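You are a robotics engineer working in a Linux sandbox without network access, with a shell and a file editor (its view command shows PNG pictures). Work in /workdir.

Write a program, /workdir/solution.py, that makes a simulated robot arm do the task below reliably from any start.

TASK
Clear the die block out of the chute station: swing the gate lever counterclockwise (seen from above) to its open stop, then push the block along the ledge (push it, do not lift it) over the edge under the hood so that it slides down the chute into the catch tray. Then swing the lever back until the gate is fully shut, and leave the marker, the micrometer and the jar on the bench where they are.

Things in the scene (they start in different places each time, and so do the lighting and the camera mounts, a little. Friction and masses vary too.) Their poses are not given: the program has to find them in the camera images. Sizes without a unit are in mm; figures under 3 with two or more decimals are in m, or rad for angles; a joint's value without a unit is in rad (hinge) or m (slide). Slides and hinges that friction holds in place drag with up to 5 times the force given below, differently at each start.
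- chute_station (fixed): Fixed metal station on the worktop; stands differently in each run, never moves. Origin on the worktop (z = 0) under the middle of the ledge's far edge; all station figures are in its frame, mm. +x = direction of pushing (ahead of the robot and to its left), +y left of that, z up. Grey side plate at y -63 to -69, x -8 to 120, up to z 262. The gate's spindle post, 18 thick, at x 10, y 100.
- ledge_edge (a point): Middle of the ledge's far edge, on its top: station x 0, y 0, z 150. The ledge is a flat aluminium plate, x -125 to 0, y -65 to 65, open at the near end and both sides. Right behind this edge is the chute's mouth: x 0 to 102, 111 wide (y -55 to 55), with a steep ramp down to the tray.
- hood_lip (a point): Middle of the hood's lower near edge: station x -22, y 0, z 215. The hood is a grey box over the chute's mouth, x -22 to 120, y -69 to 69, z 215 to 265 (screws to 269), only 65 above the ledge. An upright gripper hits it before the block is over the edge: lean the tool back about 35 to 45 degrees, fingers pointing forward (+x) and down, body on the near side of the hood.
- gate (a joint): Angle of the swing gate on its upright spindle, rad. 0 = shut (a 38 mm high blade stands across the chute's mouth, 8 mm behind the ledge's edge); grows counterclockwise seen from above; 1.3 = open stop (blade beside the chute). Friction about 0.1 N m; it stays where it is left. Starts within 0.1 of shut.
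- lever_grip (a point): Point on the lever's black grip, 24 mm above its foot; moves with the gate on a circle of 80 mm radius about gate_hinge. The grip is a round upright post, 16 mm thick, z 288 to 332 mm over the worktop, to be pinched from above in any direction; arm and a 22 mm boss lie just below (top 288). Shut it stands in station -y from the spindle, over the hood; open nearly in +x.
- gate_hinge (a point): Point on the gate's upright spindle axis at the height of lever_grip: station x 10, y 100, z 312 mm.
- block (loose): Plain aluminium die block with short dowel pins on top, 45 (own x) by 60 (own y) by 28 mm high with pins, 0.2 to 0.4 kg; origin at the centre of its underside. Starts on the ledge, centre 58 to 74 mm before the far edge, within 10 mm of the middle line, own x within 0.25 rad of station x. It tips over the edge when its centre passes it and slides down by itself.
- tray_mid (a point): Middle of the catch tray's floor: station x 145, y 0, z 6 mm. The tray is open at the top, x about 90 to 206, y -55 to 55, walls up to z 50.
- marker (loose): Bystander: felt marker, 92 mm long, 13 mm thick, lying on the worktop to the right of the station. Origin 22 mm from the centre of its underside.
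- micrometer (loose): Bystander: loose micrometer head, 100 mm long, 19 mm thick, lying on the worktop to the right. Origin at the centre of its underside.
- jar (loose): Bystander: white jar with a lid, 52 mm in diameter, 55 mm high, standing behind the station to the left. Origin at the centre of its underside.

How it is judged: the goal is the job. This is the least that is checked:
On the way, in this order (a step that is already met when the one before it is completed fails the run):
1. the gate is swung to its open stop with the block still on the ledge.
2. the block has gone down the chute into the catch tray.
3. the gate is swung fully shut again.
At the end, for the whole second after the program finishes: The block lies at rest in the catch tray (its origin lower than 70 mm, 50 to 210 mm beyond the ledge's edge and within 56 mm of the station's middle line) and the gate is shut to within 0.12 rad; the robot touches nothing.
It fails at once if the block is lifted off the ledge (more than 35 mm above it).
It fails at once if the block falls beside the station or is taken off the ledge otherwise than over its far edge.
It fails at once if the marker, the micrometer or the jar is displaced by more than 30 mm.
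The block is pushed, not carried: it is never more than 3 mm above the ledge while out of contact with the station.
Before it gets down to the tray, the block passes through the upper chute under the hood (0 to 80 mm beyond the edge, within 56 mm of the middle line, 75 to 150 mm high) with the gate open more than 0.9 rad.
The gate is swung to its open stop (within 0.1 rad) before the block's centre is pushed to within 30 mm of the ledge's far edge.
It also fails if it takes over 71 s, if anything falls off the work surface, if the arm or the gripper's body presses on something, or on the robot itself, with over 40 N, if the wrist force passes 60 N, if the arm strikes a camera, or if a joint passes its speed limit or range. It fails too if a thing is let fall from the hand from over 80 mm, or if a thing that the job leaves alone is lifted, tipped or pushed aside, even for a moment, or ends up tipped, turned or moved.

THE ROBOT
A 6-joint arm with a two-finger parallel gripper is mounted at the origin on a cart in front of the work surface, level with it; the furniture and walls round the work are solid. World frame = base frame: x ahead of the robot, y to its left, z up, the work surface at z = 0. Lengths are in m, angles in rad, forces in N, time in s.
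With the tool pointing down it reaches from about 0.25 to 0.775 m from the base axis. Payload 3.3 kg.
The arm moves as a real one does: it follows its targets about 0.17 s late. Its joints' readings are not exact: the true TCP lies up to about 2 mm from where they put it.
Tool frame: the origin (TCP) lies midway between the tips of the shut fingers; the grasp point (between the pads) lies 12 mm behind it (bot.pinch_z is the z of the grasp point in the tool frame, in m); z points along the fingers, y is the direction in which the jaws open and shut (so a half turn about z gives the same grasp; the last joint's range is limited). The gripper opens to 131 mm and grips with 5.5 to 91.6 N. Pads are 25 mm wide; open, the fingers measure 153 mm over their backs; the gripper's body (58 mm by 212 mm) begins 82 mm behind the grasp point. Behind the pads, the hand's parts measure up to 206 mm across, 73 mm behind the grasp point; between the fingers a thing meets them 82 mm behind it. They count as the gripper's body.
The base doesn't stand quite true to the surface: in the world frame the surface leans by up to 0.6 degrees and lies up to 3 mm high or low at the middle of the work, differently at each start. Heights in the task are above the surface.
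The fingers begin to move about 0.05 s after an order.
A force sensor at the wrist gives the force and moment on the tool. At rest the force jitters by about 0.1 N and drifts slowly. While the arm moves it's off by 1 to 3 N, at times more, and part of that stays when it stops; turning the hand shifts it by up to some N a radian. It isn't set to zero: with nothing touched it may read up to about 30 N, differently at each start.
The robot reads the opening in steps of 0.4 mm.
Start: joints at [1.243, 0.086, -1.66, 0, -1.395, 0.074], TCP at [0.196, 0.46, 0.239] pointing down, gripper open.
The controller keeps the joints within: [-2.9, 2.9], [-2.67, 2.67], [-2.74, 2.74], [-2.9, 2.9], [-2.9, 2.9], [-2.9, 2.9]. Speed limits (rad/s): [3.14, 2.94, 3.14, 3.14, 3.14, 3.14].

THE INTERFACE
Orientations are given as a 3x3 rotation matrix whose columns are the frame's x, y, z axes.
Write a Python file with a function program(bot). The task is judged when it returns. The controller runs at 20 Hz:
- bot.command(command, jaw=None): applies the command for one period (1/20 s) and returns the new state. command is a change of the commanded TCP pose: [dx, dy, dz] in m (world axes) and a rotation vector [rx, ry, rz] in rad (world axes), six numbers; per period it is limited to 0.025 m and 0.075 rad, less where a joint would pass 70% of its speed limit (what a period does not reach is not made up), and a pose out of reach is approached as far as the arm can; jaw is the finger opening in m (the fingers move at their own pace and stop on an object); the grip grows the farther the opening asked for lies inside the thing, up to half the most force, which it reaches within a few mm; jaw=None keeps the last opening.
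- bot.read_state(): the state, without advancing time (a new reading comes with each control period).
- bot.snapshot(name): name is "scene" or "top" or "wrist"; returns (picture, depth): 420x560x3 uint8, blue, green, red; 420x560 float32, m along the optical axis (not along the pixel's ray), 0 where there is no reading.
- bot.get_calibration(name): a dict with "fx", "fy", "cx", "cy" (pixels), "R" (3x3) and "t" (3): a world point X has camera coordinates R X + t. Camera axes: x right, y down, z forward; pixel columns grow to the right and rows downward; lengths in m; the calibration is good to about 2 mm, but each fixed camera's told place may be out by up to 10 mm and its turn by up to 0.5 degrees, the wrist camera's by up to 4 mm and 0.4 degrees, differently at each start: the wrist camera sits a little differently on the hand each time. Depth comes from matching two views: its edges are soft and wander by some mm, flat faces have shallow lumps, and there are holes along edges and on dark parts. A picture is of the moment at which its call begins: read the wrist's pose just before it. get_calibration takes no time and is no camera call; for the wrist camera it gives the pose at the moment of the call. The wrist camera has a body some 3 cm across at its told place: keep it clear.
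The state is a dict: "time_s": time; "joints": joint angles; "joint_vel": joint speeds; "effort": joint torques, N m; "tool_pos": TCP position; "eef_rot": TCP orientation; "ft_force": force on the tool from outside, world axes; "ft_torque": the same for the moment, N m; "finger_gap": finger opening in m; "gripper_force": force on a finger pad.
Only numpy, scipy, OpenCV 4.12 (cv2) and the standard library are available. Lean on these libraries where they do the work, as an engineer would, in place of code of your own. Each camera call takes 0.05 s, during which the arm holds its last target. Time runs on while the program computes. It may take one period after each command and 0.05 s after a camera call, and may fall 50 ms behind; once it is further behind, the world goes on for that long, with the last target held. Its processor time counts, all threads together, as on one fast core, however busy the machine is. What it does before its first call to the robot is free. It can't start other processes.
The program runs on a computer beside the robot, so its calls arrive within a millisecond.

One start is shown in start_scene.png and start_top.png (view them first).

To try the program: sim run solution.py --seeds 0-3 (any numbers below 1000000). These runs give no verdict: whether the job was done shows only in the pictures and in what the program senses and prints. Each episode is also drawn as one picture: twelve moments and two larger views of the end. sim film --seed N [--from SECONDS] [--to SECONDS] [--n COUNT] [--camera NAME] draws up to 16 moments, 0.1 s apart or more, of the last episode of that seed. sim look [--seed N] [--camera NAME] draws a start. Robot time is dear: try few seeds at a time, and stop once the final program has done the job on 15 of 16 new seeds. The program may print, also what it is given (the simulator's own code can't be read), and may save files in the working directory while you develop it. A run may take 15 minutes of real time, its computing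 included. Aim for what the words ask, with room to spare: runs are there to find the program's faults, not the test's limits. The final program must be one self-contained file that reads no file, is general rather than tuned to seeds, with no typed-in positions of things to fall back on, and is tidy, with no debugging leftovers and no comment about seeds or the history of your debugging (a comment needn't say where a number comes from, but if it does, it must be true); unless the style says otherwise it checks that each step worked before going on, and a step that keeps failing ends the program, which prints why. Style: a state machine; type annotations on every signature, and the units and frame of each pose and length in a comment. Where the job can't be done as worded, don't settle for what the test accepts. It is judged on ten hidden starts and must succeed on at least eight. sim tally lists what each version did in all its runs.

View /workdir/start_scene.png

View /workdir/start_top.png

```bash
cd /workdir; ls -la; sim --help; sim run --help; sim look --help; sim film --help; nproc; python3 -c "import matplotlib; print(1)"
```

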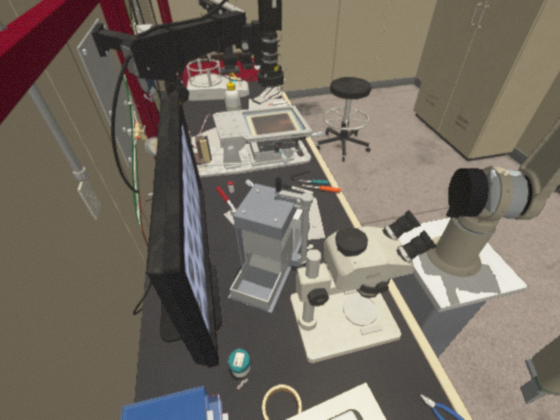

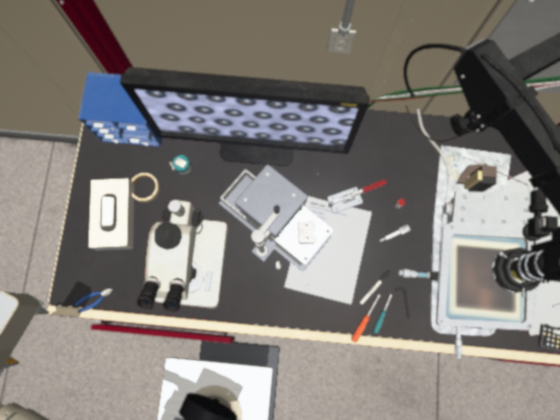

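```text
total 652
drwxr-xr-x  3 agent agent   4096 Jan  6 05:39 .
drwxr-xr-x 23 root  root    4096 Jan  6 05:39 ..
drwxr-xr-x  2 agent agent   4096 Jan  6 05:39 pics
-rw-r--r--  1 agent agent 371058 Jan  1  1970 start_scene.png
-rw-r--r--  1 agent agent 279696 Jan  1  1970 start_top.png
usage: sim [-h] {run,look,film,tally} ...

positional arguments:
  {run,look,film,tally}

options:
  -h, --help            show this help message and exit
usage: sim run [-h] [--seeds SEEDS] [--film] program

positional arguments:
  program

options:
  -h, --help     show this help message and exit
  --seeds SEEDS
  --film
usage: sim look [-h] [--seed SEED] [--camera CAMERA]

options:
  -h, --help       show this help message and exit
  --seed SEED
  --camera CAMERA
usage: sim film [-h] [--seed SEED] [--from START] [--to STOP] [--n N]
                [--camera CAMERA]

options:
  -h, --help       show this help message and exit
  --seed SEED
  --from START
  --to STOP
  --n N
  --camera CAMERA
4
Traceback (most recent call last):
  File "<string>", line 1, in <module>
    import matplotlib; print(1)
    ^^^^^^^^^^^^^^^^^
ModuleNotFoundError: No module named 'matplotlib'
```

```bash
cd /workdir; mkdir -p d; cat > cap.py <<'E'
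import numpy as np, pickle, time, os
def program(bot):
    out={'st':bot.read_state()}
    for n in ('scene','top','wrist'):
        c=bot.get_calibration(n); p,d=bot.snapshot(n); out[n]=(p,d,c)
    k=len(os.listdir('d'))
    pickle.dump(out,open('d/s%d_%d.pkl'%(k,os.getpid()),'wb'))
    print(out['st']); 
    for n in ('scene','top','wrist'):
        c=out[n][2]; print(n,c, -np.array(c['R']).T@np.array(c['t']))
E
sim run cap.py --seeds 0-3; ls d pics; sim look --seed 0 --camera wrist
```

```text
seed 0: ran (1.45 s)
  peaks (forces smoothed over 0.04 s; joint_speed as a share of its limit): {'wrist_N': 0.04, 'joint_speed': 0.0}
  printed:
    {'time_s': 0.0, 'joints': array([ 1.24298457e+00,  8.64885070e-02, -1.66076005e+00,  1.18842718e-04,
           -1.39519627e+00,  7.39578248e-02]), 'joint_vel': array([ 0.00189767, -0.00109195, -0.00357464, -0.00170417, -0.00372046,
           -0.00023202]), 'effort': array([-1.72242312e-02, -2.86379778e+01,  1.90563533e+01, -9.79952700e-01,
           -3.27426807e-02,  4.34261851e-03]), 'tool_pos': array([0.19542757, 0.45998289, 0.23809086]), 'eef_rot': array([[ 3.91066614e-01,  9.20362296e-01, -3.85158497e-04],
           [ 9.20361976e-01, -3.91066800e-01, -7.69114329e-04],
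           [-8.58486530e-04, -5.37102992e-05, -9.99999630e-01]]), 'ft_force': array([  3.2601572 ,   6.13177577, -10.2621604 ]), 'ft_torque': array([ 0.149833  , -0.19042295, -0.06529613]), 'gripper_force': 0.0, 'finger_gap': 0.13104000000000002}
    scene {'fx': 315.0314957278079, 'fy': 315.0314957278079, 'cx': 281.5152771853337, 'cy': 209.35694426828178, 'R': array([[-0.96115544,  0.27582385, -0.0100707 ],
           [ 0.20131046,  0.67560522, -0.70924727],
           [-0.1888235 , -0.68372421, -0.70488786]]), 't': array([0.56790174, 0.14082493, 1.05211922])} [0.71615715 0.46757648 0.84722493]
    top {'fx': 485.0376737279095, 'fy': 485.0376737279095, 'cx': 278.76055321361594, 'cy': 209.82174690433743, 'R': array([[-0.00712418, -0.99996313, -0.00479391],
           [-0.97765002,  0.00797239, -0.21008779],
           [ 0.21011826,  0.00319006, -0.97767077]]), 't': array([-0.13205875,  0.60738069,  1.38561543])} [ 0.30172183 -0.14131636  1.4816459 ]
    wrist {'fx': 304.2151170714704, 'fy': 304.2151170714704, 'cx': 282.83537842557513, 'cy': 214.6611353311716, 'R': array([[ 9.20122668e-01, -3.91629936e-01, -5.19514991e-04],
           [-3.80325784e-01, -8.93878754e-01,  2.37345888e-01],
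           [-9.34161383e-02, -2.18189747e-01, -9.71425066e-01]]), 't': array([0.00826632, 0.45459926, 0.54490711])} [0.21619291 0.52848711 0.42144346]
seed 1: ran (1.45 s)
  peaks (forces smoothed over 0.04 s; joint_speed as a share of its limit): {'wrist_N': 0.02, 'joint_speed': 0.0}
  printed:
    {'time_s': 0.0, 'joints': array([ 1.24300756e+00,  8.65030839e-02, -1.66078547e+00,  1.01839302e-04,
           -1.39519448e+00,  7.40097677e-02]), 'joint_vel': array([-0.00070619,  0.00074915, -0.00293312, -0.00024262,  0.00426071,
            0.00292144]), 'effort': array([-1.78030553e-01, -2.21974690e+01,  2.30537329e+01, -9.99592313e-01,
            1.08123883e-02,  9.95605869e-03]), 'tool_pos': array([0.19541905, 0.45997529, 0.23807263]), 'eef_rot': array([[ 3.91090516e-01,  9.20352140e-01, -3.81592822e-04],
           [ 9.20351784e-01, -3.91090701e-01, -8.10691344e-04],
           [-8.95358918e-04, -3.41459382e-05, -9.99999599e-01]]), 'ft_force': array([ 0.87603403, -5.9413166 , -2.64881935]), 'ft_torque': array([-0.05689105,  0.02853826, -0.06993414]), 'gripper_force': 0.0, 'finger_gap': 0.13104000000000002}
    scene {'fx': 315.0314957278079, 'fy': 315.0314957278079, 'cx': 281.5152771853337, 'cy': 209.35694426828178, 'R': array([[-0.97501743,  0.22204234,  0.00618129],
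           [ 0.154403  ,  0.69748445, -0.69976793],
           [-0.15968946, -0.68133152, -0.7143435 ]]), 't': array([0.60785968, 0.1286796 , 1.05237756])} [0.74085887 0.49229539 0.83804757]
    top {'fx': 485.0376737279095, 'fy': 485.0376737279095, 'cx': 278.76055321361594, 'cy': 209.82174690433743, 'R': array([[-0.01883197, -0.99982183,  0.00128911],
           [-0.98375633,  0.01829912, -0.17857387],
           [ 0.17851846, -0.00463107, -0.98392566]]), 't': array([-0.13750903,  0.56914231,  1.39382705])} [ 0.30848392 -0.14144442  1.47323341]
    wrist {'fx': 304.2151170714704, 'fy': 304.2151170714704, 'cx': 282.83537842557513, 'cy': 214.6611353311716, 'R': array([[ 9.20123990e-01, -3.91626827e-01, -5.21897350e-04],
           [-3.80322343e-01, -8.93880494e-01,  2.37344850e-01],
           [-9.34171242e-02, -2.18188201e-01, -9.71425319e-01]]), 't': array([0.00826874, 0.45459932, 0.54490639])} [0.2161896  0.52848787 0.42144337]
seed 2: ran (1.45 s)
  peaks (forces smoothed over 0.04 s; joint_speed as a share of its limit): {'wrist_N': 0.03, 'joint_speed': 0.0}
  printed:
    {'time_s': 0.0, 'joints': array([ 1.24302947e+00,  8.65091471e-02, -1.66077434e+00,  1.16464207e-04,
           -1.39521119e+00,  7.40254207e-02]), 'joint_vel': array([-0.00108999, -0.00149104,  0.00195744,  0.00116553,  0.00395795,
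           -0.00286529]), 'effort': array([ 2.07964308e-02, -2.25140461e+01,  1.90422797e+01, -9.75040361e-01,
           -3.62885834e-02, -7.69280352e-03]), 'tool_pos': array([0.19540377, 0.45997987, 0.23807406]), 'eef_rot': array([[ 3.91087101e-01,  9.20353584e-01, -3.98955911e-04],
           [ 9.20353223e-01, -3.91087302e-01, -8.17083781e-04],
           [-9.08032578e-04, -4.76294311e-05, -9.99999587e-01]]), 'ft_force': array([-0.24495374, -2.18531599, -8.83218123]), 'ft_torque': array([ 0.07993074,  0.11921347, -0.03049991]), 'gripper_force': 0.0, 'finger_gap': 0.13104000000000002}
    scene {'fx': 315.0314957278079, 'fy': 315.0314957278079, 'cx': 281.5152771853337, 'cy': 209.35694426828178, 'R': array([[-0.97344835,  0.22884557,  0.00529277],
           [ 0.16094674,  0.70070027, -0.69506495],
           [-0.16277118, -0.67575798, -0.71892747]]), 't': array([0.57785646, 0.1477186 , 1.04337729])} [0.70857034 0.46932417 0.84972816]
    top {'fx': 485.0376737279095, 'fy': 485.0376737279095, 'cx': 278.76055321361594, 'cy': 209.82174690433743, 'R': array([[-0.02512443, -0.99955731, -0.01593563],
           [-0.97761424,  0.02789768, -0.20854762],
           [ 0.20889986,  0.01033926, -0.97788238]]), 't': array([-0.13097275,  0.59513441,  1.41261299])} [ 0.28342659 -0.16212301  1.50339609]
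    wrist {'fx': 304.2151170714704, 'fy': 304.2151170714704, 'cx': 282.83537842557513, 'cy': 214.6611353311716, 'R': array([[ 9.20122392e-01, -3.91630584e-01, -5.18894905e-04],
           [-3.80326456e-01, -8.93878213e-01,  2.37346849e-01],
           [-9.34161137e-02, -2.18190801e-01, -9.71424832e-01]]), 't': array([0.0082685 , 0.45460365, 0.54490192])} [0.21619239 0.52849108 0.4214368 ]
seed 3: ran (1.45 s)
  peaks (forces smoothed over 0.04 s; joint_speed as a share of its limit): {'wrist_N': 0.02, 'joint_speed': 0.0}
  printed:
    {'time_s': 0.0, 'joints': array([ 1.24300583e+00,  8.65049944e-02, -1.66079385e+00,  1.10502665e-04,
           -1.39516375e+00,  7.39993233e-02]), 'joint_vel': array([-0.00176555,  0.00193468,  0.00025179,  0.00222442, -0.00074737,
           -0.0020451 ]), 'effort': array([ 2.09756952e-01, -2.24927624e+01,  1.90475756e+01, -9.31854192e-01,
           -2.69566997e-02, -1.49352575e-03]), 'tool_pos': array([0.19541927, 0.45998248, 0.23806735]), 'eef_rot': array([[ 3.91083901e-01,  9.20354951e-01, -3.83087272e-04],
           [ 9.20354614e-01, -3.91084087e-01, -7.88588028e-04],
           [-8.75600231e-04, -4.41720557e-05, -9.99999616e-01]]), 'ft_force': array([2.92333263, 0.05730787, 0.40789632]), 'ft_torque': array([-0.0030755 , -0.03829111, -0.01460748]), 'gripper_force': 0.0, 'finger_gap': 0.13104000000000002}
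    scene {'fx': 315.0314957278079, 'fy': 315.0314957278079, 'cx': 281.5152771853337, 'cy': 209.35694426828178, 'R': array([[-0.97237667,  0.23338729,  0.00373875],
           [ 0.16387869,  0.69400925, -0.701067  ],
           [-0.16621485, -0.6810885 , -0.71308561]]), 't': array([0.57634089, 0.14321478, 1.05601532])} [0.71247602 0.48533687 0.85127768]
    top {'fx': 485.0376737279095, 'fy': 485.0376737279095, 'cx': 278.76055321361594, 'cy': 209.82174690433743, 'R': array([[-0.0120708 , -0.99990917, -0.0059951 ],
           [-0.97908033,  0.01303681, -0.20305603],
           [ 0.20311575,  0.00341863, -0.97914877]]), 't': array([-0.14375231,  0.58532785,  1.40482739])} [ 0.28600521 -0.15617265  1.49352754]
    wrist {'fx': 304.2151170714704, 'fy': 304.2151170714704, 'cx': 282.83537842557513, 'cy': 214.6611353311716, 'R': array([[ 9.20120963e-01, -3.91633946e-01, -5.15206990e-04],
           [-3.80330588e-01, -8.93876622e-01,  2.37346221e-01],
           [-9.34133688e-02, -2.18191285e-01, -9.71424987e-01]]), 't': array([0.00826415, 0.45460122, 0.54490584])} [0.21619622 0.52848763 0.42144152]
4 run
d:
s0_869.pkl
s1_867.pkl
s2_868.pkl
s3_866.pkl

pics:
picture: /workdir/pics/look_1.png
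```

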